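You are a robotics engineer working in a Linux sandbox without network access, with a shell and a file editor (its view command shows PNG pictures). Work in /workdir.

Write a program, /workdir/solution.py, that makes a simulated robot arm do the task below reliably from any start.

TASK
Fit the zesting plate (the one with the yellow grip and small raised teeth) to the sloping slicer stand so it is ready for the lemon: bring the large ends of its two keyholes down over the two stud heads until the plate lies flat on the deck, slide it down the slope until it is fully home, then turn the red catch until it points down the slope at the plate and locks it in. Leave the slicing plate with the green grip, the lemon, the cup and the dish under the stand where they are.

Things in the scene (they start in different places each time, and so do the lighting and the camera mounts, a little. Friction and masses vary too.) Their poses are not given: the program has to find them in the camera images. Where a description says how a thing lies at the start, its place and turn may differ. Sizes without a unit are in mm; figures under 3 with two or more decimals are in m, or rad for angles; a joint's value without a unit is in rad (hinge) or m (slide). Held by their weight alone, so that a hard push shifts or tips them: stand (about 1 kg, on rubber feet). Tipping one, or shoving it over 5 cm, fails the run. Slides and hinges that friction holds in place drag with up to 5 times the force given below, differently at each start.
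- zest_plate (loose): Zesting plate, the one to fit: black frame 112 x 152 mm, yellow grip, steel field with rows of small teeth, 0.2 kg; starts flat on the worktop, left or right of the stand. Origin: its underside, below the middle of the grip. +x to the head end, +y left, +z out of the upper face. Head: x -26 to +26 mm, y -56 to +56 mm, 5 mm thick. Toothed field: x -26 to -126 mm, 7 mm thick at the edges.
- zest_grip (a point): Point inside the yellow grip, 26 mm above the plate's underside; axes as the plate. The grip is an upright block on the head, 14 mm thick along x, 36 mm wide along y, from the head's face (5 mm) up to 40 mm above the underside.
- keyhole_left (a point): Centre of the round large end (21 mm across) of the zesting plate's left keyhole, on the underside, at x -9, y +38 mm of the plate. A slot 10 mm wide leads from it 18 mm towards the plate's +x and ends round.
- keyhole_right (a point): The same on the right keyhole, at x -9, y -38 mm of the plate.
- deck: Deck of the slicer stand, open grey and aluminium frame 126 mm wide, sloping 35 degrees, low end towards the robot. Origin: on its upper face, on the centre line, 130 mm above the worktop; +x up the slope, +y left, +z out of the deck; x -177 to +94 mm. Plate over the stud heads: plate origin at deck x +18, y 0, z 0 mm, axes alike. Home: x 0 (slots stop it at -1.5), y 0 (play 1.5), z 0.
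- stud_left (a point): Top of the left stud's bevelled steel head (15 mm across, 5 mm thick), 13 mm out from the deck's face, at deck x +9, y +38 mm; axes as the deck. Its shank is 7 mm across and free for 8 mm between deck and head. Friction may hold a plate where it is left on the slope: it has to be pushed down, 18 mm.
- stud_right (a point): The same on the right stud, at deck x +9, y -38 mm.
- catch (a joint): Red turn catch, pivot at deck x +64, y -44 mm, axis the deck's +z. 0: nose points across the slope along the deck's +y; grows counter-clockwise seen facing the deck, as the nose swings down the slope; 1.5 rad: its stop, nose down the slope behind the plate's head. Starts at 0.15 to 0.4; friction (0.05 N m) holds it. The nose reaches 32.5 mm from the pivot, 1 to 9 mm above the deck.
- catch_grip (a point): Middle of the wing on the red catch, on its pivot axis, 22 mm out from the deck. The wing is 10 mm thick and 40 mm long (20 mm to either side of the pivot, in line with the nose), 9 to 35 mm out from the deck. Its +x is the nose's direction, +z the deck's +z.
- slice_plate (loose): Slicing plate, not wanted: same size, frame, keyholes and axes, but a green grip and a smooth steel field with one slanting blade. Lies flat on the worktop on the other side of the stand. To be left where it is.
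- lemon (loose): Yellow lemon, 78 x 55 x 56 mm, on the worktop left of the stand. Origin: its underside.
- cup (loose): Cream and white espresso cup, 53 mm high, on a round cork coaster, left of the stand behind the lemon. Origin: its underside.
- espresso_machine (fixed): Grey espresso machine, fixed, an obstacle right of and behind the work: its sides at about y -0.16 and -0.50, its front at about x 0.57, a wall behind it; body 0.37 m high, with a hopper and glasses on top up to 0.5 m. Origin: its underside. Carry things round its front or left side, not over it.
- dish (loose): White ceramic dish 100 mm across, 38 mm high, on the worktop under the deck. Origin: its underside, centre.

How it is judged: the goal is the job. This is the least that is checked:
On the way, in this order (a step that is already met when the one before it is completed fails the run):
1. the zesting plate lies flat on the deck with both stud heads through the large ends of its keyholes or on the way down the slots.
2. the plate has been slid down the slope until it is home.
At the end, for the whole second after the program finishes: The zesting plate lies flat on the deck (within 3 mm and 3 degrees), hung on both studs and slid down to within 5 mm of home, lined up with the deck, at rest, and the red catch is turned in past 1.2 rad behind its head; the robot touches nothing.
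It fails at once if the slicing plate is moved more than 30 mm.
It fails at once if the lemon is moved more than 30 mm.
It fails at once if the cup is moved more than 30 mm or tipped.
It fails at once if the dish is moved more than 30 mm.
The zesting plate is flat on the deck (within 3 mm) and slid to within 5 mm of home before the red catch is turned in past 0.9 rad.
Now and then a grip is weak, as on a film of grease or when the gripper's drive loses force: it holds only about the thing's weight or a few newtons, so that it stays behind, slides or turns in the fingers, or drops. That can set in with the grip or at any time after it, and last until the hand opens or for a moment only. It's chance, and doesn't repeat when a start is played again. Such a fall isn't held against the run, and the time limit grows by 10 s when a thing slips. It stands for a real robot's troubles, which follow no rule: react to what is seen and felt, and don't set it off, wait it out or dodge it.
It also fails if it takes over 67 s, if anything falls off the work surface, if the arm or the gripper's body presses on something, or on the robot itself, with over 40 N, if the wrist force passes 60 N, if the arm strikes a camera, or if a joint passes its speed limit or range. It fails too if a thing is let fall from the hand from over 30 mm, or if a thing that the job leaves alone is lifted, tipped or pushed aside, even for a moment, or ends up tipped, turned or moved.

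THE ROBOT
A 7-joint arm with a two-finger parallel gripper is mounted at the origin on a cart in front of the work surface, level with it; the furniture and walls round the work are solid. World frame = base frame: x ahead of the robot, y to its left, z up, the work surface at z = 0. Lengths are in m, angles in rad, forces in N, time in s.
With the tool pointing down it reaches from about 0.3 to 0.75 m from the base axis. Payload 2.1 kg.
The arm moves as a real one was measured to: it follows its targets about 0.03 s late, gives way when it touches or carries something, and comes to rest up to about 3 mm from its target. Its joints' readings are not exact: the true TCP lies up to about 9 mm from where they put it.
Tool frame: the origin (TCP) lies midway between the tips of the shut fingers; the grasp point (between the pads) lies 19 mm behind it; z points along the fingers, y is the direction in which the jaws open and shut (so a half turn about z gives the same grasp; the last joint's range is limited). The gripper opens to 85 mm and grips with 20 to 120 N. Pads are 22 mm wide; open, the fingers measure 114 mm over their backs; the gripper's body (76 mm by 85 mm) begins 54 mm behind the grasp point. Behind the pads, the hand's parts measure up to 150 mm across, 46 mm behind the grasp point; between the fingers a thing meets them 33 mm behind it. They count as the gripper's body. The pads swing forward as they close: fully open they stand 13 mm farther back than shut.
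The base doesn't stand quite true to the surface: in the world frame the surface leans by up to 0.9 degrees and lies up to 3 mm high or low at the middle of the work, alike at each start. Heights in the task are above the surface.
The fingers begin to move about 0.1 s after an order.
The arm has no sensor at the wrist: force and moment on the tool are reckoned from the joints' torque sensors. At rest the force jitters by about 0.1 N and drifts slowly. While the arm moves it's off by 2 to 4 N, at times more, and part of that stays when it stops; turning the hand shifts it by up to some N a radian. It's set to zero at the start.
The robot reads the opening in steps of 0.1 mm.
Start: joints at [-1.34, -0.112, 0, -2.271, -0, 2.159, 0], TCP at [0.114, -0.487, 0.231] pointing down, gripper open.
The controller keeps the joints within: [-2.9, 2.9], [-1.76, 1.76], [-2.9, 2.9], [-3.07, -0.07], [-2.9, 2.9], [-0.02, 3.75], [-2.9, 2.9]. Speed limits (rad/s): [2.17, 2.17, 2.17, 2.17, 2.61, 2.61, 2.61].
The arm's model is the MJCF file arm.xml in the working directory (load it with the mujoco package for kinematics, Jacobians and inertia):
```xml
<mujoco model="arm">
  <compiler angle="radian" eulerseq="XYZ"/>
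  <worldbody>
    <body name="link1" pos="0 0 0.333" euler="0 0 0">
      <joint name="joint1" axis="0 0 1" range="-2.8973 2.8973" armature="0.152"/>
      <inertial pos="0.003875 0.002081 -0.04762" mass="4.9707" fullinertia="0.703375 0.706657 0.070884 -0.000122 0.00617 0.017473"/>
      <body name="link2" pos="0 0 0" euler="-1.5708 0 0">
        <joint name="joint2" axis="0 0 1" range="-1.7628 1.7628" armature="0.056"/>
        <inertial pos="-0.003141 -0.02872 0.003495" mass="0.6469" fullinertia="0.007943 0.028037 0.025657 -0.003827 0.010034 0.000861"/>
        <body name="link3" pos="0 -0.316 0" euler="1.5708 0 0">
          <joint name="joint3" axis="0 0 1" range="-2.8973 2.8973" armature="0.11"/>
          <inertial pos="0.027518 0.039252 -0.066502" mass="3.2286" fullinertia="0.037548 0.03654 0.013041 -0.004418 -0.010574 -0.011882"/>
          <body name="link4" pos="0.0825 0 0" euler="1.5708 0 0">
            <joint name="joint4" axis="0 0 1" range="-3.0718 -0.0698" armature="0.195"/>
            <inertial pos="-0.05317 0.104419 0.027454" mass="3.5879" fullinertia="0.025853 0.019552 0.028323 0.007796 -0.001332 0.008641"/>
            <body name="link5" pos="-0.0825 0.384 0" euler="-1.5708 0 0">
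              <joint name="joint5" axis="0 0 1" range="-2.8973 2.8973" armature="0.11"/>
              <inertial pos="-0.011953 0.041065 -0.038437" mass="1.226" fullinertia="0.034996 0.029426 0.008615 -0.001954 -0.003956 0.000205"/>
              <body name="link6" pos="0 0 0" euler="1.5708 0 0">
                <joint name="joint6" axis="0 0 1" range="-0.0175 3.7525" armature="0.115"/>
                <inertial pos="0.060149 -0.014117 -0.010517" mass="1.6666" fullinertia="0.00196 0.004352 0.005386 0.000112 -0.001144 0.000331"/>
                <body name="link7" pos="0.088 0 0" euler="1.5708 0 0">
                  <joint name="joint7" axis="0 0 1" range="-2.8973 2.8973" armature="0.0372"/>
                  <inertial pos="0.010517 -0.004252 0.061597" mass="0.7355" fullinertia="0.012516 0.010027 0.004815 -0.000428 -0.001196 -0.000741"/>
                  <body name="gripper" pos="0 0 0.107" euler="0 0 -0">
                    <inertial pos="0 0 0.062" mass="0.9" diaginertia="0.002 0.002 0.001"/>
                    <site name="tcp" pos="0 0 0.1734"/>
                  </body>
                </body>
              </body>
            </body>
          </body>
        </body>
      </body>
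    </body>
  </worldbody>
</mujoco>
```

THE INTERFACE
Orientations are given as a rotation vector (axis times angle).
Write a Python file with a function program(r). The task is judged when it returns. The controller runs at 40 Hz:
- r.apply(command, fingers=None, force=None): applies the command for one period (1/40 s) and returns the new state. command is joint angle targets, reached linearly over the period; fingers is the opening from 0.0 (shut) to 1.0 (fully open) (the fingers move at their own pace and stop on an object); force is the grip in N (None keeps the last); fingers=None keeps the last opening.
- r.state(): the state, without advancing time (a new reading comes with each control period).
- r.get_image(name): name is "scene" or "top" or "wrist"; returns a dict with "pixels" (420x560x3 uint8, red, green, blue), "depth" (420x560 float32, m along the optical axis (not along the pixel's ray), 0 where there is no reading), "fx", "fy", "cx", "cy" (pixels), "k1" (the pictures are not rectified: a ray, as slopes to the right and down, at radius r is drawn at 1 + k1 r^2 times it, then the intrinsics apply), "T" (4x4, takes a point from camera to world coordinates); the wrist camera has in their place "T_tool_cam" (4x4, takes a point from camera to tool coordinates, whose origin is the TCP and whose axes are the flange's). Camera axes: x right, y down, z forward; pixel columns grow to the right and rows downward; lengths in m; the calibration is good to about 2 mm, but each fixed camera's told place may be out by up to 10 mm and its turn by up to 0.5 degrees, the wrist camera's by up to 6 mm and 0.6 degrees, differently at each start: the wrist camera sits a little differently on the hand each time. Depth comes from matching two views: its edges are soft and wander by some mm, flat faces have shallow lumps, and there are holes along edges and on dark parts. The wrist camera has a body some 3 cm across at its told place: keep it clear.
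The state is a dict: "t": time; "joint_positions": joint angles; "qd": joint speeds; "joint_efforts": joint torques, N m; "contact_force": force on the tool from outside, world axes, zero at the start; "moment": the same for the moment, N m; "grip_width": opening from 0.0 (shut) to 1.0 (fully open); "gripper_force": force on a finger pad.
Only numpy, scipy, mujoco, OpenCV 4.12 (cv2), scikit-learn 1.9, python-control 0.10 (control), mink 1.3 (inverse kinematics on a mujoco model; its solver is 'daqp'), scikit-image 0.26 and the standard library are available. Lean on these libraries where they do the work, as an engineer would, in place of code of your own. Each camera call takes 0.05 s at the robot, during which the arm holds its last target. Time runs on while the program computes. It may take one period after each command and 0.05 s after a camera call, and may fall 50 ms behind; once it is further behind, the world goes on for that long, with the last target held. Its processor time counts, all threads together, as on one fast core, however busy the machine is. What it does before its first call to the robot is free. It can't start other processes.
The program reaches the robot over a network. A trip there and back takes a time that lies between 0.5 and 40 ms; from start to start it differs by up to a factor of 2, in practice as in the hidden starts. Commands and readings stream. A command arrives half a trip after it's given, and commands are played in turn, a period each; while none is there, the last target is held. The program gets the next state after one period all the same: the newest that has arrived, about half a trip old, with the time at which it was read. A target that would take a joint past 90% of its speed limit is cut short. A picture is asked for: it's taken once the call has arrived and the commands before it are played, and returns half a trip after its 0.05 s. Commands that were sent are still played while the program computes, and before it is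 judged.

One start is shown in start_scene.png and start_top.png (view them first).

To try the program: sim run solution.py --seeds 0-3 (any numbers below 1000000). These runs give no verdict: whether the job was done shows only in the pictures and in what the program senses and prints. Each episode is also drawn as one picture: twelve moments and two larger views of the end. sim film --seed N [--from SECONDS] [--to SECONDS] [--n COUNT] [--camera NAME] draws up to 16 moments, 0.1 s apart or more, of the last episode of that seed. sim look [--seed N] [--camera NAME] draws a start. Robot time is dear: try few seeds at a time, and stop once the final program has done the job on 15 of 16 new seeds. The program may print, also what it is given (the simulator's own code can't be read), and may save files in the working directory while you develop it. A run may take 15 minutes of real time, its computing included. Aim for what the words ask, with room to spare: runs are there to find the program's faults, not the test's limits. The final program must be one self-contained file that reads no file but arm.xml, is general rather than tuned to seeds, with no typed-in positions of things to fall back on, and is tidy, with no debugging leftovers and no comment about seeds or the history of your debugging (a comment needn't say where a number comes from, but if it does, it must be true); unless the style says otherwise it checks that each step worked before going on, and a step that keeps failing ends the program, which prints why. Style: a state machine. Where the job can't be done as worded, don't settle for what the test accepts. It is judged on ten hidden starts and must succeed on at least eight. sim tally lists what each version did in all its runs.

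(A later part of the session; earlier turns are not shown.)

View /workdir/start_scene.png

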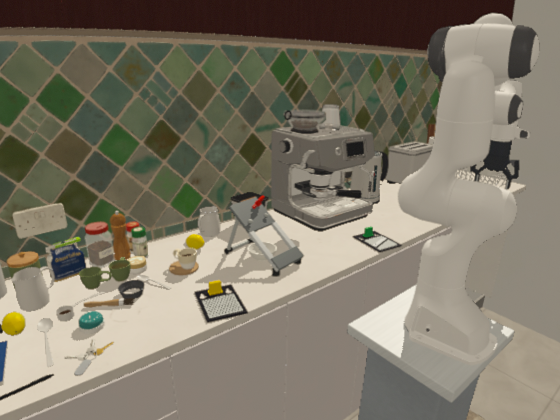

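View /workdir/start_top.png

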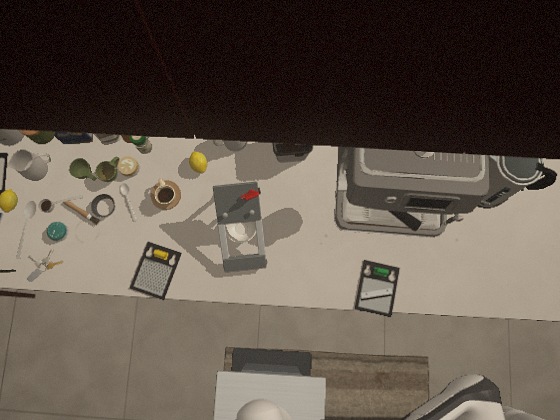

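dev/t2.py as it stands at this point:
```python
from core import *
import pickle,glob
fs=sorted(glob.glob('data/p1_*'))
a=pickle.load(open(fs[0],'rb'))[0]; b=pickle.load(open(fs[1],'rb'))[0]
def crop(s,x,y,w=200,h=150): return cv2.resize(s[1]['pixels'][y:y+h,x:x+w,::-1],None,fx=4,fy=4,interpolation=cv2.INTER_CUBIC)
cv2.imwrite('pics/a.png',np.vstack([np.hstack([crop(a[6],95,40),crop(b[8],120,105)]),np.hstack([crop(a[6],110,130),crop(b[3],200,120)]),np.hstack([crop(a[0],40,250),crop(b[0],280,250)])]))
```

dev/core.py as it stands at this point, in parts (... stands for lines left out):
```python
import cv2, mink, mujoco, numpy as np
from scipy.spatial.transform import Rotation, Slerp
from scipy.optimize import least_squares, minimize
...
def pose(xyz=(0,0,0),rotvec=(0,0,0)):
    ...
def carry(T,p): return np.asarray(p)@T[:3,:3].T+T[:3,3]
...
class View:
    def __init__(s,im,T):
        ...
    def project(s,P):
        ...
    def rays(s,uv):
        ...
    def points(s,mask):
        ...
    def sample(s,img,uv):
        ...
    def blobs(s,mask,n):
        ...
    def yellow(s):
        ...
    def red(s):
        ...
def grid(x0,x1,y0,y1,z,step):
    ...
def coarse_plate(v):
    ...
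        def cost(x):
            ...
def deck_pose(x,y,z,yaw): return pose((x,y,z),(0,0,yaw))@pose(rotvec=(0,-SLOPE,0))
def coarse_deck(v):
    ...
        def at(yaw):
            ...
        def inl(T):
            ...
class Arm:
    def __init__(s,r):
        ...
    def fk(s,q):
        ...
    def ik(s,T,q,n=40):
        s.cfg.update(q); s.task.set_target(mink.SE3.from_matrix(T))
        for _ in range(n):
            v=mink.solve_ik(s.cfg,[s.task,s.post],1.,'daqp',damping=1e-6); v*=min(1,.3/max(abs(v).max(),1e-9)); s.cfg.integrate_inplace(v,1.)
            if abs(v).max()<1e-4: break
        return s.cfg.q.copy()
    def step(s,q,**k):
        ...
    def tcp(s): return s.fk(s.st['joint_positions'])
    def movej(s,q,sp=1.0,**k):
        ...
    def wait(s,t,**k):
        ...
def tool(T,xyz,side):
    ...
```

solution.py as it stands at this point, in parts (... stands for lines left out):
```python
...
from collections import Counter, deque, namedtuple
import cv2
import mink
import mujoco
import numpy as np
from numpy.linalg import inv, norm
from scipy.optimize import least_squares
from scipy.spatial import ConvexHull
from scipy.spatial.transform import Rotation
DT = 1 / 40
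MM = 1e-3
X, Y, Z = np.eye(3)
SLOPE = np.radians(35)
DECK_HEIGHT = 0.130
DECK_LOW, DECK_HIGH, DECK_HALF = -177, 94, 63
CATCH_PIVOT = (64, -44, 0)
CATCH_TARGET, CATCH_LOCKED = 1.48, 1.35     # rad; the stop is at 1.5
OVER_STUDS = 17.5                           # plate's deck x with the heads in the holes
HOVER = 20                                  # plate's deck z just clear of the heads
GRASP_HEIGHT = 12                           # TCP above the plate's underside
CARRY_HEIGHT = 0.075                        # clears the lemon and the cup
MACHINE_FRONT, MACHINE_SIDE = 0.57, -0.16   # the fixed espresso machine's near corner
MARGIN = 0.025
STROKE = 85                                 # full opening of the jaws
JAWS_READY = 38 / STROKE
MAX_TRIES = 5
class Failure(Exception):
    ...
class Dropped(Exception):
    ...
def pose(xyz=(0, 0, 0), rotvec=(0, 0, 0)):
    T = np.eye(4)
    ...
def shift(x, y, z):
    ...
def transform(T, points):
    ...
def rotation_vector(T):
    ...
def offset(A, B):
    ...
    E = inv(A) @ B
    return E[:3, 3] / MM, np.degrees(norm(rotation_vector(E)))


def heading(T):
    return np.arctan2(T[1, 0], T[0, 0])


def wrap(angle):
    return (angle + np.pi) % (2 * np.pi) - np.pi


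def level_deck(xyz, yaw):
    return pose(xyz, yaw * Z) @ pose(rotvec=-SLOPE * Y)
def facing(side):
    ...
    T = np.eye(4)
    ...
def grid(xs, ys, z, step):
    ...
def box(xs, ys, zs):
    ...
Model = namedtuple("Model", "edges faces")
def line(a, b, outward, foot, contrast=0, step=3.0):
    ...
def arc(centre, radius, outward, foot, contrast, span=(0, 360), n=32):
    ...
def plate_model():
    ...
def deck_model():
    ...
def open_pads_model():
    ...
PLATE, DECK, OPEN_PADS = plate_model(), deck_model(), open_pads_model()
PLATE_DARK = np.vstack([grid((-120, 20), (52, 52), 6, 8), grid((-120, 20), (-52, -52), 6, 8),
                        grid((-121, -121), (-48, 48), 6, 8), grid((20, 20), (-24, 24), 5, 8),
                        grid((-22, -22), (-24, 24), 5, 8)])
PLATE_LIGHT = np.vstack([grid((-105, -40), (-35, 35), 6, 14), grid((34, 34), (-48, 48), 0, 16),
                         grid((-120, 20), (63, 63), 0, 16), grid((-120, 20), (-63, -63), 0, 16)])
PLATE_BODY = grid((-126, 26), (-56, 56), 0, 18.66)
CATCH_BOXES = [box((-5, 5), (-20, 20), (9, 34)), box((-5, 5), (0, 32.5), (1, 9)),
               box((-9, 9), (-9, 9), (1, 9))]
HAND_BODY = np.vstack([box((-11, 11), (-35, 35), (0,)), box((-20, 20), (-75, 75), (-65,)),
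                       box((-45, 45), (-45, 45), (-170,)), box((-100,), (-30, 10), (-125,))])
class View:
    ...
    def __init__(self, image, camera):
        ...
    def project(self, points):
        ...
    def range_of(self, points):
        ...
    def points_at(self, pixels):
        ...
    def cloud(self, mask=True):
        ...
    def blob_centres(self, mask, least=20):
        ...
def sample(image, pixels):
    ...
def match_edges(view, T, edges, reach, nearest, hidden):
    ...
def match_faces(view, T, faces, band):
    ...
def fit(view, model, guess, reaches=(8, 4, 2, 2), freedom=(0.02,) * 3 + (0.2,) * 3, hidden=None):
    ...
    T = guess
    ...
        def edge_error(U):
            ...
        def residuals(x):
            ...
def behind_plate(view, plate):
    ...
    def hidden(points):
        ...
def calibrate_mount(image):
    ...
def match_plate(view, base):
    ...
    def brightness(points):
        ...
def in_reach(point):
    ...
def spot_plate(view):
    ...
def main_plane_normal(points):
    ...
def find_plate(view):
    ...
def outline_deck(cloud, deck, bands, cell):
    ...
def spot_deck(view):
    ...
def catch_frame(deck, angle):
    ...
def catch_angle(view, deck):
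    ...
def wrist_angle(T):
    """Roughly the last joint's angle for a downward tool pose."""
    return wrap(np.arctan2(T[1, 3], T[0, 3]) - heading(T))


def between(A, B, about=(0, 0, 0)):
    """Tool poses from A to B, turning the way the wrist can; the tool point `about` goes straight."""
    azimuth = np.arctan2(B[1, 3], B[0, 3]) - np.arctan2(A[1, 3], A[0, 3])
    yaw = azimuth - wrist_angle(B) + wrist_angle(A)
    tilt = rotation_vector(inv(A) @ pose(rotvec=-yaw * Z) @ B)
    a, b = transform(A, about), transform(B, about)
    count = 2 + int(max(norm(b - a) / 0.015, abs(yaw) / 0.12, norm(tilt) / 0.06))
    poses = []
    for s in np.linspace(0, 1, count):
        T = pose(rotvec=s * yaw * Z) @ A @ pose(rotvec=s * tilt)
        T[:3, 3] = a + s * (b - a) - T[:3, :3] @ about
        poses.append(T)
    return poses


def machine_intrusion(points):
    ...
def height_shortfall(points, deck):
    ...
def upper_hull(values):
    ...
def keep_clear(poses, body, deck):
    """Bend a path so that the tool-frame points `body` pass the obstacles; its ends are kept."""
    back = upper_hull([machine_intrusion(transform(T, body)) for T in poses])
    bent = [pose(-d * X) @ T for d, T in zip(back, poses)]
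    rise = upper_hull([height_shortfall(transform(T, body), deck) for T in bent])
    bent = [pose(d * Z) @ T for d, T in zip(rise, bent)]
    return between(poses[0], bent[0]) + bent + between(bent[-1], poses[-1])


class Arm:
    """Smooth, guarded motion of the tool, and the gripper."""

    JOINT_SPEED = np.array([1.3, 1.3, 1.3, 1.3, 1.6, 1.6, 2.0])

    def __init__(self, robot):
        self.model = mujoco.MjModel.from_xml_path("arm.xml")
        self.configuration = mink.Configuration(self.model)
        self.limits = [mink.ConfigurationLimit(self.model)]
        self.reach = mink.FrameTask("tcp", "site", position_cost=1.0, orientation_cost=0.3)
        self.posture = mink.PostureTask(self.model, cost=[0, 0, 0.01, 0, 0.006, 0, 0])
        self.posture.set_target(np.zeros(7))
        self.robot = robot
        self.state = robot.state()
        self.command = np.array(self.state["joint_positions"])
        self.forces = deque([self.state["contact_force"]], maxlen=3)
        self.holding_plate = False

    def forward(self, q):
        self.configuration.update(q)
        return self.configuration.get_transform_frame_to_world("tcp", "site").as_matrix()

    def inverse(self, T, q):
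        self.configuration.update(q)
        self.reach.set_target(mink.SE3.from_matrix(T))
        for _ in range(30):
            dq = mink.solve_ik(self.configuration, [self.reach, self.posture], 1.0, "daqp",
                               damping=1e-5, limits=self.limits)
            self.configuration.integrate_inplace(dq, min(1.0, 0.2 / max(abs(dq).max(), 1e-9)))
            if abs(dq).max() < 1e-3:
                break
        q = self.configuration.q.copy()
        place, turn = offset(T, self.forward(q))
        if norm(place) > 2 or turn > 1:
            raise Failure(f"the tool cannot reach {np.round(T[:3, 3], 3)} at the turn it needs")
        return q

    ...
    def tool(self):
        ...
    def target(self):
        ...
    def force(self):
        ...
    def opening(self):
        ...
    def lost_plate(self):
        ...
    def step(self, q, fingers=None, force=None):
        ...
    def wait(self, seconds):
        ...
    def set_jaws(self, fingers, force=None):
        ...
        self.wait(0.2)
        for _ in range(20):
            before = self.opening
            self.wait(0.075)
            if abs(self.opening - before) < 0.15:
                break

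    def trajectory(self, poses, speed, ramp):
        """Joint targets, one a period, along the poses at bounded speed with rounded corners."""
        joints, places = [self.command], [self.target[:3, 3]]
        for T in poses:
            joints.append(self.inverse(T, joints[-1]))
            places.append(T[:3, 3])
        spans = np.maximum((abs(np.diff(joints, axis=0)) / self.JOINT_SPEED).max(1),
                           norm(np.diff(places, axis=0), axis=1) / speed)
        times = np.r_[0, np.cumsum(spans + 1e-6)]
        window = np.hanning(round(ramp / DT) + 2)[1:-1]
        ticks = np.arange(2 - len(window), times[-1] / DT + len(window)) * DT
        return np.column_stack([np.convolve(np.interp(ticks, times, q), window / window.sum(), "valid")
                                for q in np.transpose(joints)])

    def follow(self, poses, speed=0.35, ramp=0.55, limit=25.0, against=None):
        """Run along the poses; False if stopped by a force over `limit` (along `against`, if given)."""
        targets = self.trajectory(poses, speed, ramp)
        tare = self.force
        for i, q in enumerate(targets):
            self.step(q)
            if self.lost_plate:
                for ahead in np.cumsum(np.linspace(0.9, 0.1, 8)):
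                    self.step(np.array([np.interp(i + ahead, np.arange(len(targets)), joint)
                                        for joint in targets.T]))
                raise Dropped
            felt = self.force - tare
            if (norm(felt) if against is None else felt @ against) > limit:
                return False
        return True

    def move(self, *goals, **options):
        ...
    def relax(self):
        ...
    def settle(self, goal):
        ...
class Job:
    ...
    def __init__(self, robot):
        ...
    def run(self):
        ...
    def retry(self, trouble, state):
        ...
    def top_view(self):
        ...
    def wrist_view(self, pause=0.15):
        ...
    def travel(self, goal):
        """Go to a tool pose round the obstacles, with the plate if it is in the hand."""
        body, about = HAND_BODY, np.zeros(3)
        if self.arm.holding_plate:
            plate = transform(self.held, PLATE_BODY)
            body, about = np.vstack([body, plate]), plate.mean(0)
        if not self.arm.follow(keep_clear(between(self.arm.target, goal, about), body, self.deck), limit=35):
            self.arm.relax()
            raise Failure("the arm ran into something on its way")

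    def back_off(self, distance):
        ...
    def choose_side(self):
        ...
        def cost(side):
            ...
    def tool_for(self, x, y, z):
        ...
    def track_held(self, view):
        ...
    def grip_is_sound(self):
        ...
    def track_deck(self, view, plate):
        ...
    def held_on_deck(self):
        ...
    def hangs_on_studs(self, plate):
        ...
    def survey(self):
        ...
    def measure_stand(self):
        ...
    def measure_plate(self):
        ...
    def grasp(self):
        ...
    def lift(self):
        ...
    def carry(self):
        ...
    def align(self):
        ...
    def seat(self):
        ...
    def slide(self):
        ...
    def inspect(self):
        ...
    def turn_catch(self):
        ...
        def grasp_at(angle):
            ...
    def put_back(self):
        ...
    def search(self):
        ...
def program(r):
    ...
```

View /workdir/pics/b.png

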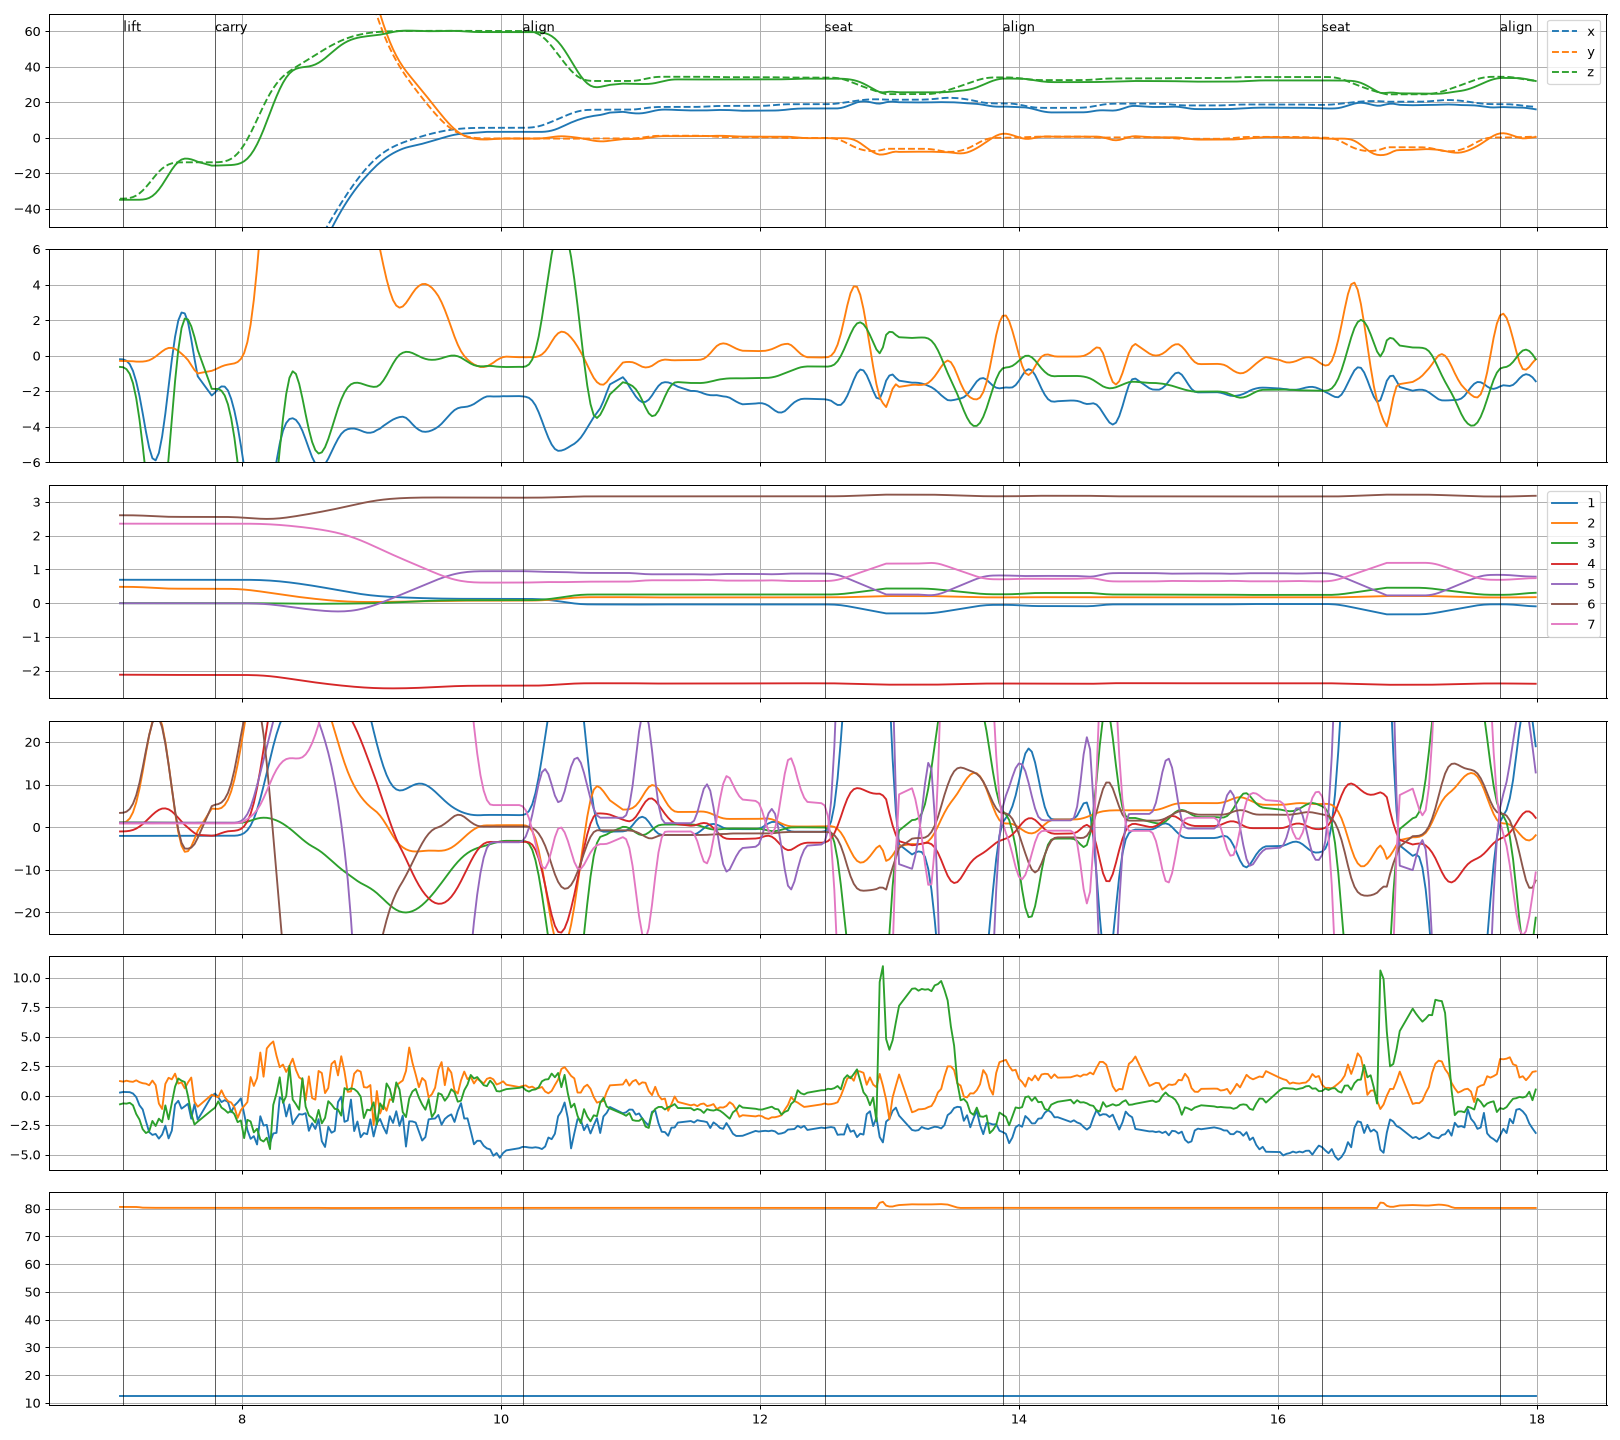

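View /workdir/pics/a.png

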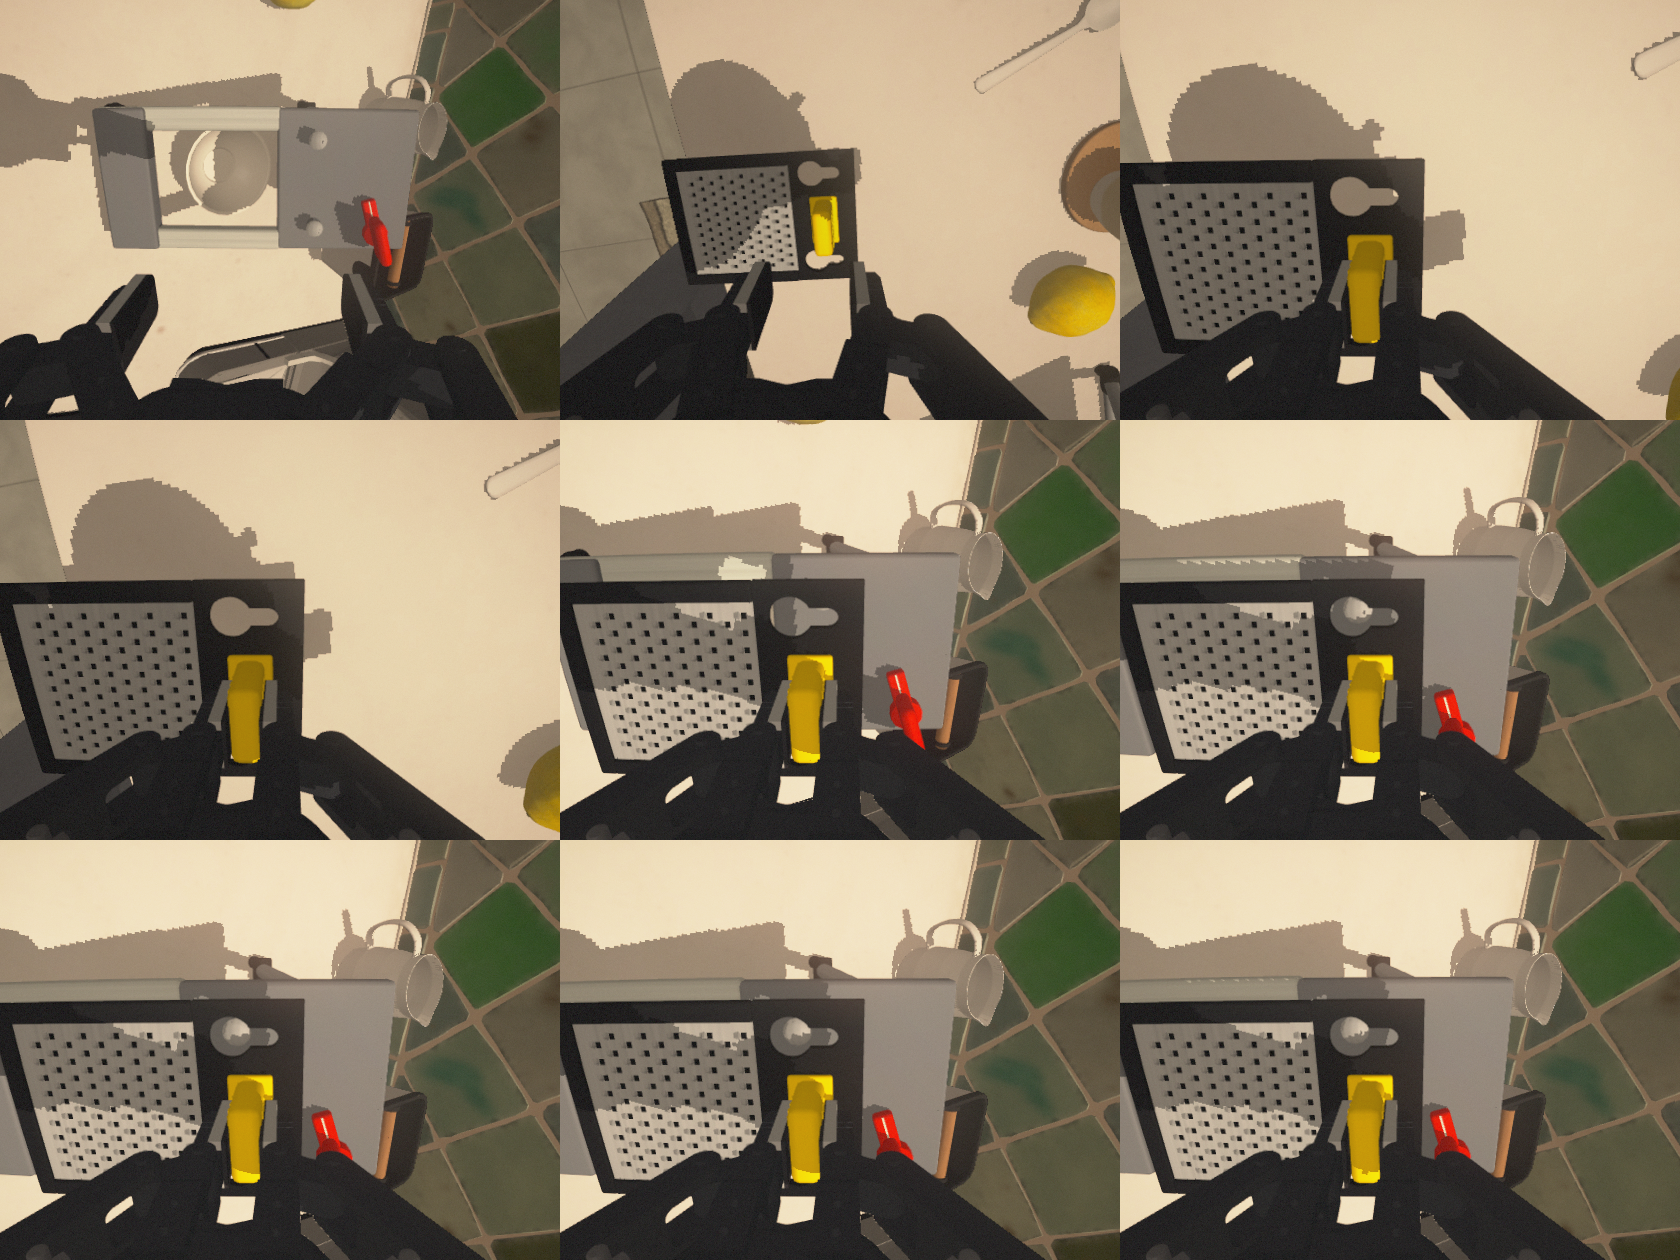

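```bash
cd /workdir; cat > dev/t7.py <<'E'
import sys; sys.path.insert(0,'/workdir')
from solution import *
import matplotlib; matplotlib.use('Agg'); import matplotlib.pyplot as plt
m=mujoco.MjModel.from_xml_path('arm.xml'); d=mujoco.MjData(m)
def fkj(q):
    d.qpos[:]=q; mujoco.mj_kinematics(m,d); mujoco.mj_comPos(m,d); J=np.zeros((6,7)); mujoco.mj_jacSite(m,d,J[:3],J[3:],0); J[3:]*=.25
    return d.site_xpos[0].copy(),d.site_xmat[0].reshape(3,3).copy(),J
def ik(T,q):
    for _ in range(60):
        p,R,J=fkj(q); e=np.r_[T[:3,3]-p,.25*Rotation.from_matrix(T[:3,:3]@R.T).as_rotvec()]
        if norm(e)<1e-5: return q,np.linalg.svd(J)[1][-1]
        dq=J.T@np.linalg.solve(J@J.T+1e-5*np.eye(6),e); q=q+dq*min(1,.3/abs(dq).max())
    return None,0
rng=np.random.default_rng(0); fig,ax=plt.subplots(3,3,figsize=(20,15))
for i,x in enumerate((.54,.61,.68)):
  for j,(y,yaw) in enumerate(((.15,-.3),(.08,0),(.03,.3))):
    T=level_deck((x,y,.125),yaw)@shift(10,0,15)@facing(1); o=[]
    for _ in range(500):
        a=rng.uniform(-2,2); b=rng.uniform(-2.5,2.5); q,s=ik(T,np.array([-a,.4,a,-2.3,b,3.,1.57-b]))
        if q is not None and q[1]>-.2 and abs(q[4])<2.9 and q[5]<3.75 and q[3]<0 and q[3]>-3.07: o.append(np.r_[q,s])
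    o=np.array(o); c=ax[i,j].scatter(o[:,2],o[:,4],c=o[:,7],vmin=0,vmax=.1,cmap='turbo'); ax[i,j].set_title(f'{x} {y} {yaw}  q3 vs q5'); ax[i,j].grid(); ax[i,j].set_xlim(-2.2,2.2)
    for r in o[:25]: ax[i,j].text(r[2],r[4],f'{r[0]:.1f} {r[1]:.1f} {r[5]:.1f} {r[6]:.1f}',fontsize=9)
plt.colorbar(c); plt.tight_layout(); plt.savefig('pics/a.png',dpi=90)
print(np.linalg.svd(fkj([0,.4,0,-2.2,0,2.6,0])[2])[1])
E
OMP_NUM_THREADS=1 python dev/t7.py
```

View /workdir/pics/a.png

```text
[1.01944789 0.91485744 0.34065178 0.27160326 0.11429757 0.09840991]
```

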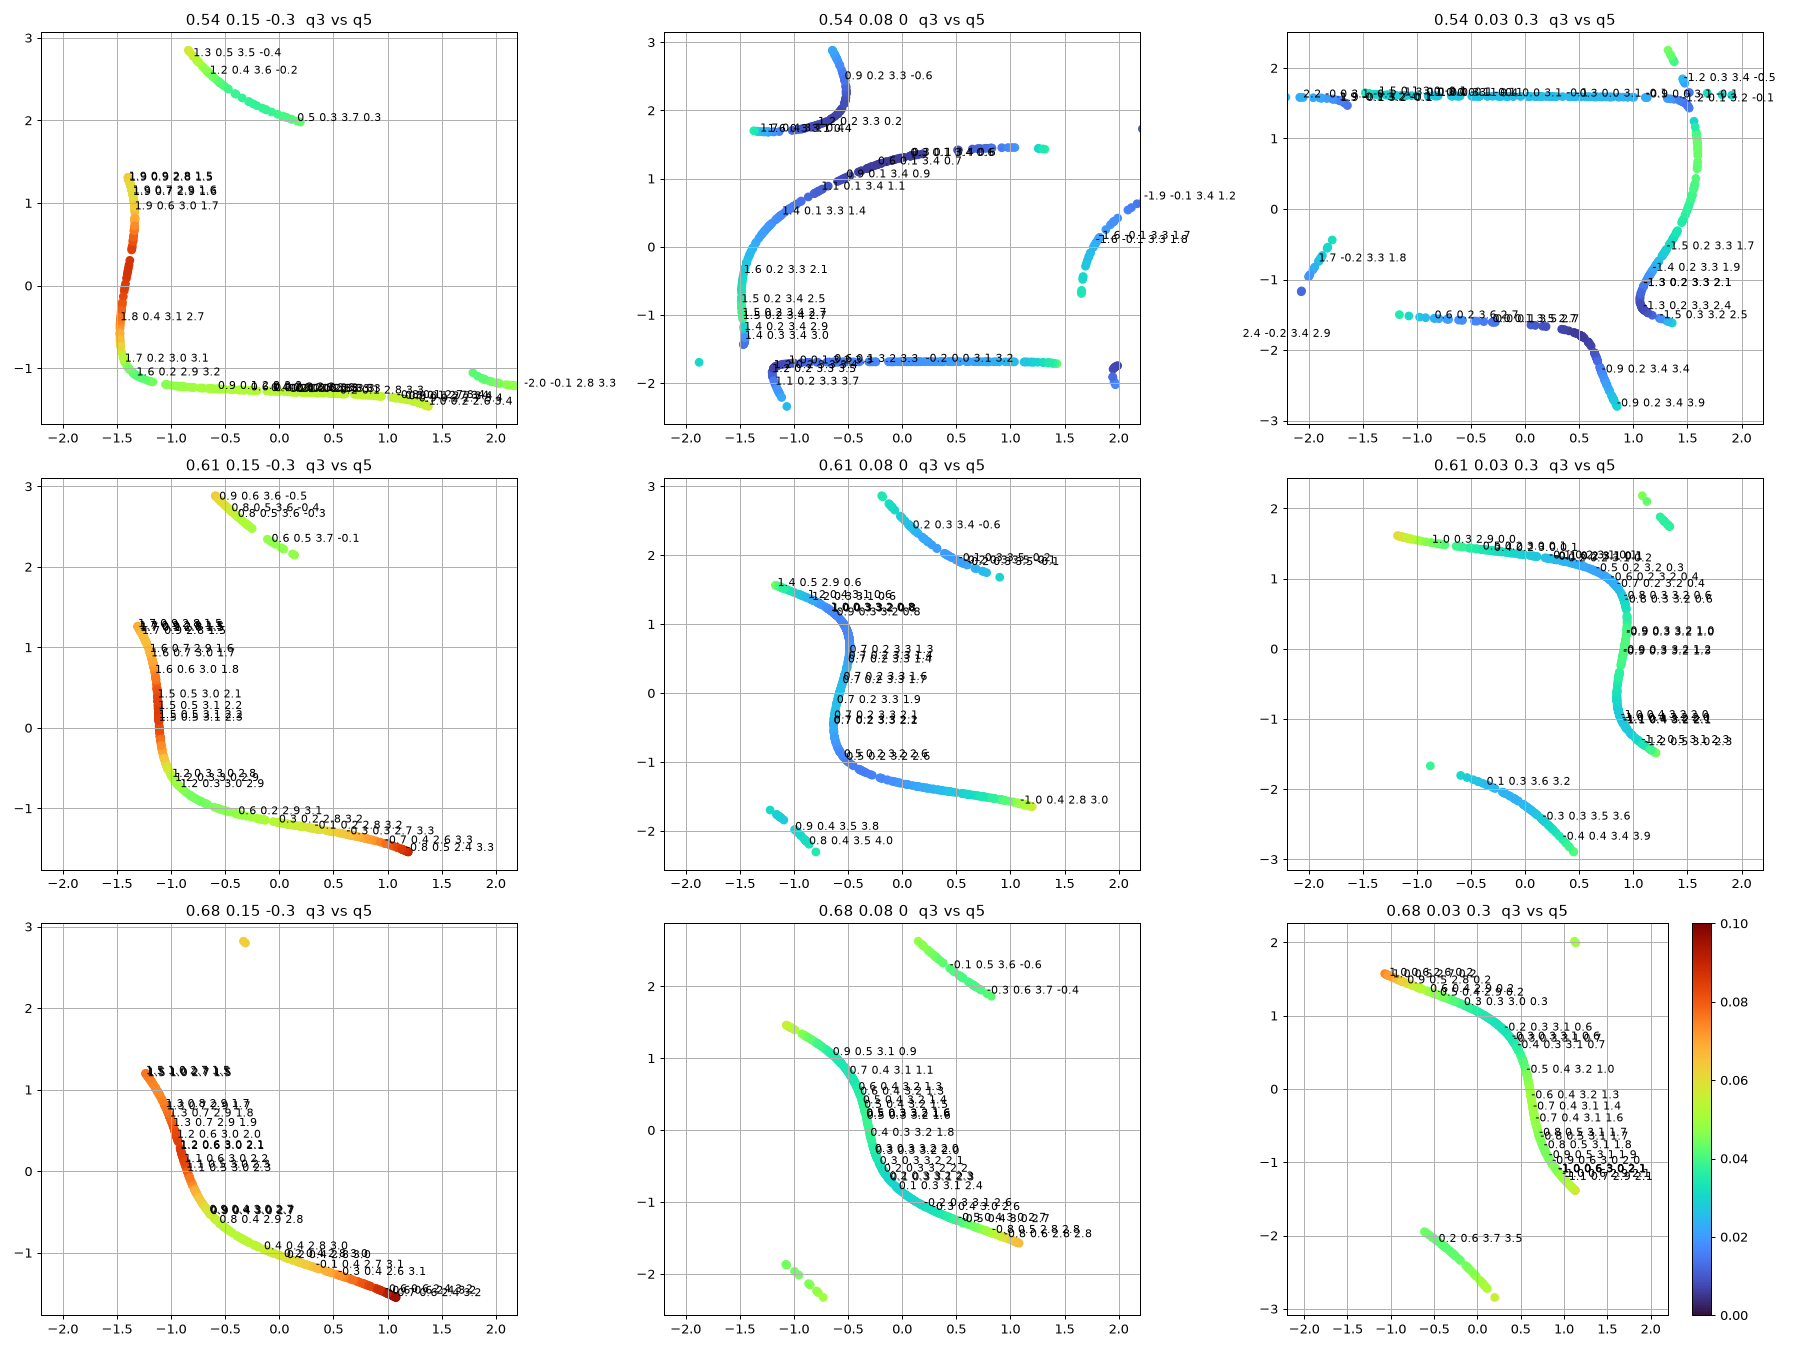

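```bash
cd /workdir; python - <<'E'
s=open('solution.py').read()
s=s.replace('''        self.posture = mink.PostureTask(self.model, cost=[0, 0, 0.01, 0, 0.006, 0, 0])
        self.posture.set_target(np.zeros(7))
''','''        self.elbow = mink.FrameTask("link4", "body", position_cost=0.01, orientation_cost=0)
''')
s=s.replace('''    def forward(self, q):
        self.configuration.update(q)
        return self.configuration.get_transform_frame_to_world("tcp", "site").as_matrix()

    def inverse(self, T, q):
        self.configuration.update(q)
        self.reach.set_target(mink.SE3.from_matrix(T))
''','''    def forward(self, q, frame=("tcp", "site")):
        self.configuration.update(q)
        return self.configuration.get_transform_frame_to_world(*frame).as_matrix()

    def inverse(self, T, elbow, q):
        """Joints near q that put the tool at T, with the elbow as near as may be to `elbow`."""
        self.configuration.update(q)
        self.reach.set_target(mink.SE3.from_matrix(T))
        self.elbow.set_target(mink.SE3.from_translation(elbow))
''').replace('[self.reach, self.posture]','[self.reach, self.elbow]').replace('damping=1e-5','damping=1e-6')
s=s.replace('''    def trajectory(self, poses, speed, ramp):
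        """Joint targets, one a period, along the poses at bounded speed with rounded corners."""
        joints, places = [self.command], [self.target[:3, 3]]
        for T in poses:
            joints.append(self.inverse(T, joints[-1]))
            places.append(T[:3, 3])
''','''    def trajectory(self, poses, speed, ramp, swing):
        """Joint targets, one a period, along the poses at bounded speed with rounded corners.

        With the elbow upright the wrist is singular when the tool faces the deck.  `swing`
        takes the elbow out to the left along the way; without it the elbow stays where it is.
        """
        joints, places = [self.command], [self.target[:3, 3]]
        start = self.forward(self.command, ("link4", "body"))[:3, 3]
        aside = transform(pose(rotvec=-azimuth(self.target) * Z), start)
        for T, s in zip(poses, np.linspace(0, 1, len(poses))):
            elbow = transform(pose(rotvec=azimuth(T) * Z), aside + swing * s * (self.ELBOW_OUT - aside))
            joints.append(self.inverse(T, elbow, joints[-1]))
            places.append(T[:3, 3])
''')
s=s.replace("limit=25.0, against=None):","limit=25.0, against=None, swing=False):").replace("self.trajectory(poses, speed, ramp)","self.trajectory(poses, speed, ramp, swing)")
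s=s.replace('''        if not self.arm.follow(keep_clear(between(self.arm.target, goal, about), body, self.deck), limit=35):''','''        path = keep_clear(between(self.arm.target, goal, about), body, self.deck)
        if not self.arm.follow(path, limit=35, swing=True):''')
s=s.replace('''1.6, 1.6, 2.0])
''','''1.6, 1.6, 2.0])
    ELBOW_OUT = np.array([0.08, 0.28, 0.50])    # with x towards the tool
''')
s=s.replace('''def wrap(angle):''','''def azimuth(T):
    return np.arctan2(T[1, 3], T[0, 3])


def wrap(angle):''')
s=s.replace('''    return wrap(np.arctan2(T[1, 3], T[0, 3]) - heading(T))''','''    return wrap(azimuth(T) - heading(T))''')
s=s.replace('''    azimuth = np.arctan2(B[1, 3], B[0, 3]) - np.arctan2(A[1, 3], A[0, 3])
    yaw = azimuth - wrist_angle(B) + wrist_angle(A)''','''    yaw = azimuth(B) - azimuth(A) - wrist_angle(B) + wrist_angle(A)''')
open('solution.py','w').write(s)
E
cat > dev/kin.py <<'E'
import sys,time; sys.path.insert(0,'/workdir')
from solution import *
np.set_printoptions(suppress=True,linewidth=200,precision=2)
m=mujoco.MjModel.from_xml_path('arm.xml'); d=mujoco.MjData(m)
def sig(q):
    d.qpos[:]=q; mujoco.mj_kinematics(m,d); mujoco.mj_comPos(m,d); J=np.zeros((6,7)); mujoco.mj_jacSite(m,d,J[:3],J[3:],0); J[3:]*=.25
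    return np.linalg.svd(J)[1][-1]
class R:
    def __init__(s): s.q=np.array([-1.34,-.112,0,-2.271,0,2.159,0]); s.t=0; s.log=[]
    def state(s): return dict(t=s.t,joint_positions=s.q,contact_force=np.zeros(3),grip_width=.15)
    def apply(s,q,**k): s.q=q; s.t+=DT; s.log.append(q); return s.state()
rng=np.random.default_rng(int(sys.argv[1])); allq=[]
for i in range(int(sys.argv[2])):
    r=R(); j=Job(r); a=j.arm; j.deck=D=level_deck((rng.uniform(.53,.68),rng.uniform(.02,.17),.125),rng.uniform(-.33,.33))
    right=rng.random()<.5; yaw=rng.uniform(-np.pi,np.pi)
    c=(rng.uniform(.39,.48),rng.uniform(-.34,-.22),0) if right else (rng.uniform(.39,.53),max(rng.uniform(.29,.42),D[1,3]+.2),0)
    j.plate=P=pose(c,yaw*Z)@shift(50,0,0); j.side=s=j.choose_side(); j.track_held=lambda v:(0,0); j.wrist_view=lambda *a:None; st='look'
    try:
        t0=time.time()
        j.travel(D@shift(-35,-25*s,125)@facing(s)); t1=r.t; st='plate'
        j.travel(P@shift(0,0,110)@facing(s)); G=P@shift(0,0,12)@facing(s); a.move(G); q7=(r.q[6],wrist_angle(G)); j.held=inv(G)@P; a.holding_plate=True
        a.move(G@shift(0,0,-25)); t2=r.t; st='carry'; n=len(r.log); j.carry(); t3=r.t
        T=[a.forward(q)@j.held for q in r.log[n:]]; B=np.vstack([transform(x,PLATE_BODY) for x in T]); L=transform(inv(D),B)*1e3
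        ov=(L[:,0]>-177)&(L[:,0]<94)&(abs(L[:,1])<63)&(L[:,2]>-60); clr=L[ov,2].min(); mx=B[B[:,1]<-.16,0].max(initial=0); cx=min(transform(x,PLATE_BODY.mean(0))[0] for x in T)
        st='seat'; a.move(j.tool_for(18,0,20)); q0=r.q; a.move(j.tool_for(18,0,0)); a.move(j.tool_for(0,0,0)); dq=abs(r.q-q0).max(); s1=sig(r.q); qd=r.q; a.holding_plate=False
        a.move(a.target@shift(0,0,-55)); st='inspect'; j.travel(D@shift(25,-30,85)@facing(1)); st='catch'
        for an in(.2,1.5): a.move(catch_frame(D,an)@shift(0,0,14)@facing(1))
        s2=sig(r.q); a.move(a.target@shift(0,0,-45)); j.travel(D@shift(25,-30,85)@facing(1))
        Q=np.array(r.log); allq.append(Q)
        print(D[:2,3],f'{heading(D):.2f}',np.array(c[:2]),f'{yaw:5.2f} side {s:2d} q7 {q7[0]:5.2f} {q7[1]:5.2f} t {t1:.1f} {t2-t1:.1f} {t3-t2:.1f} sig {s1:.3f} {s2:.3f} dq {dq:.2f} clr {clr:.0f} mx {mx:.3f} cx {cx:.2f}',qd,f'cpu {time.time()-t0:.1f}')
    except Failure as e: print('FAIL',st,D[:2,3],heading(D),c,yaw,s,r.q,a.configuration.q,e)
Q=np.vstack(allq); print(Q.min(0),Q.max(0))
E
OMP_NUM_THREADS=1 python dev/kin.py 0 40
```

```text
[0.63 0.06] -0.30 [ 0.47 -0.27]  1.97 side  1 q7 -1.66 -0.85 t 2.8 3.4 3.5 sig 0.069 0.082 dq 0.08 clr 43 mx 0.553 cx 0.42 [-1.56 -1.01  1.8  -2.27  1.54  2.66  1.11] cpu 0.1
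[0.64 0.1 ] 0.29 [0.51 0.3 ] -3.12 side  1 q7 -1.76 -1.01 t 2.7 3.0 3.5 sig 0.100 0.107 dq 0.07 clr 40 mx 0.000 cx 0.51 [-1.62 -1.05  1.71 -2.26  1.87  2.29  0.31] cpu 0.1
[0.64 0.05] 0.24 [0.45 0.29] -1.26 side -1 q7 -0.61  0.17 t 2.7 3.1 2.8 sig 0.103 0.110 dq 0.07 clr 42 mx 0.000 cx 0.45 [-1.69 -1.05  1.69 -2.28  1.88  2.25 -2.89] cpu 0.1
[0.55 0.12] 0.10 [0.53 0.42] -0.73 side -1 q7 -0.79 -0.24 t 2.8 3.0 2.7 sig 0.080 0.095 dq 0.09 clr 42 mx 0.000 cx 0.49 [-1.25 -1.    1.65 -2.51  1.85  2.5  -2.59] cpu 0.1
[0.63 0.12] 0.12 [ 0.45 -0.28] -2.29 side -1 q7 -0.70  0.08 t 2.9 3.3 3.7 sig 0.087 0.098 dq 0.07 clr 48 mx 0.547 cx 0.42 [-1.54 -1.04  1.74 -2.26  1.81  2.44 -2.6 ] cpu 0.1
[0.58 0.09] 0.26 [0.47 0.33] -0.89 side -1 q7 -0.86 -0.15 t 2.8 2.9 2.6 sig 0.097 0.108 dq 0.07 clr 39 mx 0.000 cx 0.47 [-1.42 -1.03  1.63 -2.46  1.9   2.3  -2.86] cpu 0.1
[0.62 0.07] -0.07 [0.48 0.3 ] -1.71 side -1 q7 -0.14  0.63 t 2.8 3.0 2.7 sig 0.078 0.091 dq 0.07 clr 42 mx 0.000 cx 0.48 [-1.54 -1.02  1.75 -2.31  1.76  2.54 -2.43] cpu 0.1
[0.65 0.14] -0.17 [0.44 0.34] -2.77 side  1 q7 -2.06 -1.25 t 2.9 3.6 3.8 sig 0.072 0.084 dq 0.07 clr 48 mx 0.000 cx 0.44 [-1.56 -1.04  1.84 -2.15  1.51  2.64  1.13] cpu 0.1
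[0.6  0.14] -0.18 [ 0.41 -0.33] -0.60 side  1 q7  0.77  1.50 t 2.9 3.5 2.2 sig 0.067 0.081 dq 0.08 clr 44 mx 0.526 cx 0.41 [-1.38 -1.    1.79 -2.32  1.55  2.67  1.11] cpu 0.1
[0.62 0.06] 0.11 [ 0.42 -0.33]  2.78 side  1 q7 -2.72 -1.90 t 2.7 3.5 3.8 sig 0.091 0.102 dq 0.07 clr 48 mx 0.537 cx 0.42 [-1.56 -1.03  1.7  -2.34  1.86  2.38  0.43] cpu 0.1
[0.62 0.16] -0.04 [0.45 0.37] -0.00 side  1 q7  1.56  2.21 t 2.9 2.7 1.4 sig 0.073 0.086 dq 0.07 clr 42 mx 0.000 cx 0.45 [-1.45 -1.03  1.8  -2.24  1.64  2.6   0.92] cpu 0.1
[0.68 0.16] -0.03 [0.46 0.39] -0.02 side  1 q7  1.62  2.24 t 3.0 2.8 1.5 sig 0.077 0.089 dq 0.07 clr 44 mx 0.000 cx 0.46 [-1.62 -1.07  1.85 -2.06  1.6   2.57  0.94] cpu 0.1
[0.59 0.13] 0.14 [0.49 0.41] -2.42 side  1 q7 -2.30 -1.60 t 2.8 3.4 4.1 sig 0.085 0.097 dq 0.07 clr 40 mx 0.000 cx 0.49 [-1.4  -1.02  1.7  -2.38  1.84  2.46  0.53] cpu 0.1
[0.68 0.02] 0.24 [0.41 0.42]  2.87 side  1 q7 -1.17 -0.43 t 2.7 3.4 3.8 sig 0.105 0.110 dq 0.06 clr 44 mx 0.000 cx 0.41 [-1.84 -1.07  1.73 -2.16  1.86  2.23  0.25] cpu 0.1
[0.66 0.14] -0.01 [ 0.47 -0.31]  1.90 side  1 q7 -1.63 -0.84 t 2.9 3.2 3.6 sig 0.078 0.090 dq 0.07 clr 48 mx 0.551 cx 0.42 [-1.59 -1.05  1.82 -2.13  1.66  2.56  0.85] cpu 0.1
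[0.61 0.09] 0.28 [ 0.45 -0.34]  1.46 side  1 q7 -1.23 -0.45 t 2.7 3.0 3.1 sig 0.101 0.109 dq 0.07 clr 48 mx 0.541 cx 0.42 [-1.55 -1.04  1.66 -2.36  1.89  2.27  0.26] cpu 0.1
[0.64 0.02] 0.17 [0.4 0.4]  2.70 side  1 q7 -1.01 -0.25 t 2.6 3.4 3.7 sig 0.100 0.108 dq 0.07 clr 44 mx 0.000 cx 0.40 [-1.71 -1.05  1.69 -2.29  1.88  2.28  0.29] cpu 0.1
[0.54 0.07] -0.05 [0.43 0.32]  0.39 side  1 q7  1.09  1.80 t 2.6 2.9 1.5 sig 0.075 0.091 dq 0.10 clr 40 mx 0.000 cx 0.42 [-1.28 -0.98  1.64 -2.55  1.83  2.55  0.63] cpu 0.1
[0.66 0.05] -0.25 [ 0.44 -0.24]  0.54 side  1 q7 -0.18  0.61 t 2.8 2.9 2.7 sig 0.073 0.086 dq 0.07 clr 48 mx 0.532 cx 0.42 [-1.68 -1.04  1.83 -2.16  1.57  2.61  1.02] cpu 0.1
[0.61 0.06] -0.06 [0.52 0.34]  0.79 side  1 q7  0.80  1.36 t 2.7 3.0 2.5 sig 0.079 0.092 dq 0.07 clr 42 mx 0.000 cx 0.52 [-1.53 -1.02  1.73 -2.33  1.78  2.52  0.66] cpu 0.1
[0.61 0.11] 0.23 [ 0.47 -0.33] -0.59 side  1 q7  0.89  1.54 t 2.7 3.4 3.0 sig 0.094 0.104 dq 0.07 clr 48 mx 0.564 cx 0.42 [-1.51 -1.04  1.69 -2.34  1.87  2.35  0.37] cpu 0.1
[0.65 0.08] 0.22 [ 0.4  -0.26] -0.85 side  1 q7  1.02  1.81 t 2.7 3.1 2.8 sig 0.097 0.105 dq 0.07 clr 48 mx 0.535 cx 0.40 [-1.67 -1.06  1.73 -2.22  1.85  2.32  0.36] cpu 0.1
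[0.57 0.13] 0.29 [ 0.4  -0.29]  2.29 side  1 q7 -2.21 -1.34 t 2.7 3.2 3.5 sig 0.096 0.107 dq 0.07 clr 48 mx 0.529 cx 0.40 [-1.36 -1.03  1.63 -2.46  1.9   2.32  0.31] cpu 0.1
[0.59 0.09] 0.31 [0.43 0.4 ] -1.20 side -1 q7 -0.42  0.30 t 2.8 3.2 3.0 sig 0.106 0.111 dq 0.09 clr 41 mx 0.000 cx 0.43 [-1.49 -1.1   1.63 -2.41  1.92  2.2  -2.9 ] cpu 0.1
[0.66 0.1 ] -0.10 [0.42 0.4 ] -1.16 side -1 q7 -0.46  0.27 t 2.9 2.9 2.7 sig 0.076 0.089 dq 0.07 clr 48 mx 0.000 cx 0.41 [-1.63 -1.05  1.81 -2.16  1.65  2.57 -2.27] cpu 0.1
[0.65 0.12] 0.30 [0.51 0.32]  1.56 side  1 q7  0.00  0.64 t 2.8 2.9 2.6 sig 0.099 0.106 dq 0.07 clr 39 mx 0.000 cx 0.51 [-1.63 -1.06  1.73 -2.21  1.85  2.3   0.33] cpu 0.1
[0.55 0.12] 0.14 [ 0.47 -0.27] -0.66 side -1 q7 -2.15 -1.45 t 2.8 3.5 2.9 sig 0.084 0.098 dq 0.09 clr 43 mx 0.564 cx 0.41 [-1.27 -1.01  1.64 -2.51  1.87  2.46 -2.65] cpu 0.1
[0.62 0.05] 0.02 [0.53 0.36] -2.58 side  1 q7 -2.22 -1.52 t 2.6 3.4 4.1 sig 0.086 0.098 dq 0.07 clr 41 mx 0.000 cx 0.53 [-1.57 -1.03  1.71 -2.34  1.83  2.44  0.52] cpu 0.1
[0.53 0.14] 0.32 [0.42 0.38] -1.13 side -1 q7 -0.54  0.21 t 2.8 3.0 2.8 sig 0.094 0.107 dq 0.08 clr 40 mx 0.000 cx 0.41 [-1.21 -1.02  1.58 -2.57  1.92  2.33 -2.84] cpu 0.1
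[0.56 0.11] 0.07 [0.46 0.39] -2.69 side  1 q7 -2.05 -1.30 t 2.7 3.3 3.9 sig 0.081 0.095 dq 0.09 clr 42 mx 0.000 cx 0.46 [-1.31 -1.    1.66 -2.49  1.84  2.5   0.56] cpu 0.1
[0.56 0.08] -0.29 [0.45 0.4 ] -2.59 side  1 q7 -2.12 -1.37 t 2.7 3.7 4.1 sig 0.063 0.078 dq 0.09 clr 44 mx 0.000 cx 0.45 [-1.32 -0.97  1.73 -2.47  1.58  2.71  1.11] cpu 0.1
[0.6  0.16] 0.18 [0.4  0.36] -2.34 side  1 q7 -2.48 -1.65 t 2.8 3.5 3.9 sig 0.085 0.097 dq 0.07 clr 42 mx 0.000 cx 0.40 [-1.4  -1.03  1.72 -2.33  1.82  2.46  0.55] cpu 0.1
[0.66 0.12] -0.00 [ 0.42 -0.25]  1.09 side  1 q7 -0.79  0.03 t 2.8 2.9 3.0 sig 0.080 0.092 dq 0.07 clr 48 mx 0.527 cx 0.42 [-1.61 -1.05  1.8  -2.16  1.71  2.52  0.75] cpu 0.1
[0.6 0.1] 0.19 [ 0.41 -0.24]  0.49 side  1 q7 -0.19  0.62 t 2.7 2.8 1.7 sig 0.093 0.103 dq 0.07 clr 48 mx 0.535 cx 0.41 [-1.48 -1.03  1.67 -2.39  1.88  2.36  0.38] cpu 0.1
[0.6  0.17] -0.21 [0.46 0.4 ]  1.89 side  1 q7 -0.18  0.47 t 2.9 2.9 2.9 sig 0.068 0.080 dq 0.08 clr 43 mx 0.000 cx 0.46 [-1.38 -1.01  1.81 -2.27  1.43  2.69  1.28] cpu 0.1
[0.62 0.12] 0.27 [ 0.42 -0.3 ]  2.10 side  1 q7 -1.95 -1.11 t 2.8 3.1 3.4 sig 0.097 0.106 dq 0.07 clr 48 mx 0.536 cx 0.42 [-1.53 -1.04  1.7  -2.31  1.87  2.32  0.34] cpu 0.1
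[0.68 0.14] -0.01 [ 0.4  -0.25]  2.37 side  1 q7 -2.24 -1.35 t 2.9 3.5 3.8 sig 0.079 0.090 dq 0.07 clr 48 mx 0.522 cx 0.40 [-1.65 -1.06  1.83 -2.08  1.65  2.54  0.84] cpu 0.1
[0.65 0.14] -0.12 [0.44 0.34] -1.73 side -1 q7 -0.03  0.75 t 3.0 2.9 2.7 sig 0.073 0.086 dq 0.07 clr 45 mx 0.000 cx 0.44 [-1.54 -1.04  1.82 -2.17  1.58  2.62 -2.12] cpu 0.1
[0.61 0.04] -0.06 [ 0.47 -0.32]  1.54 side  1 q7 -1.26 -0.49 t 2.6 3.0 3.1 sig 0.082 0.094 dq 0.07 clr 48 mx 0.532 cx 0.42 [-1.56 -1.02  1.72 -2.35  1.81  2.49  0.6 ] cpu 0.1
[0.64 0.14] 0.32 [0.53 0.42] -0.48 side -1 q7 -1.02 -0.49 t 2.9 2.9 2.6 sig 0.097 0.106 dq 0.07 clr 41 mx 0.000 cx 0.52 [-1.55 -1.05  1.72 -2.24  1.86  2.31 -2.79] cpu 0.1
[-2.77 -1.21  0.   -3.05  0.    1.56 -2.9 ] [-0.57 -0.11  2.08 -1.39  1.92  2.71  1.88]
```

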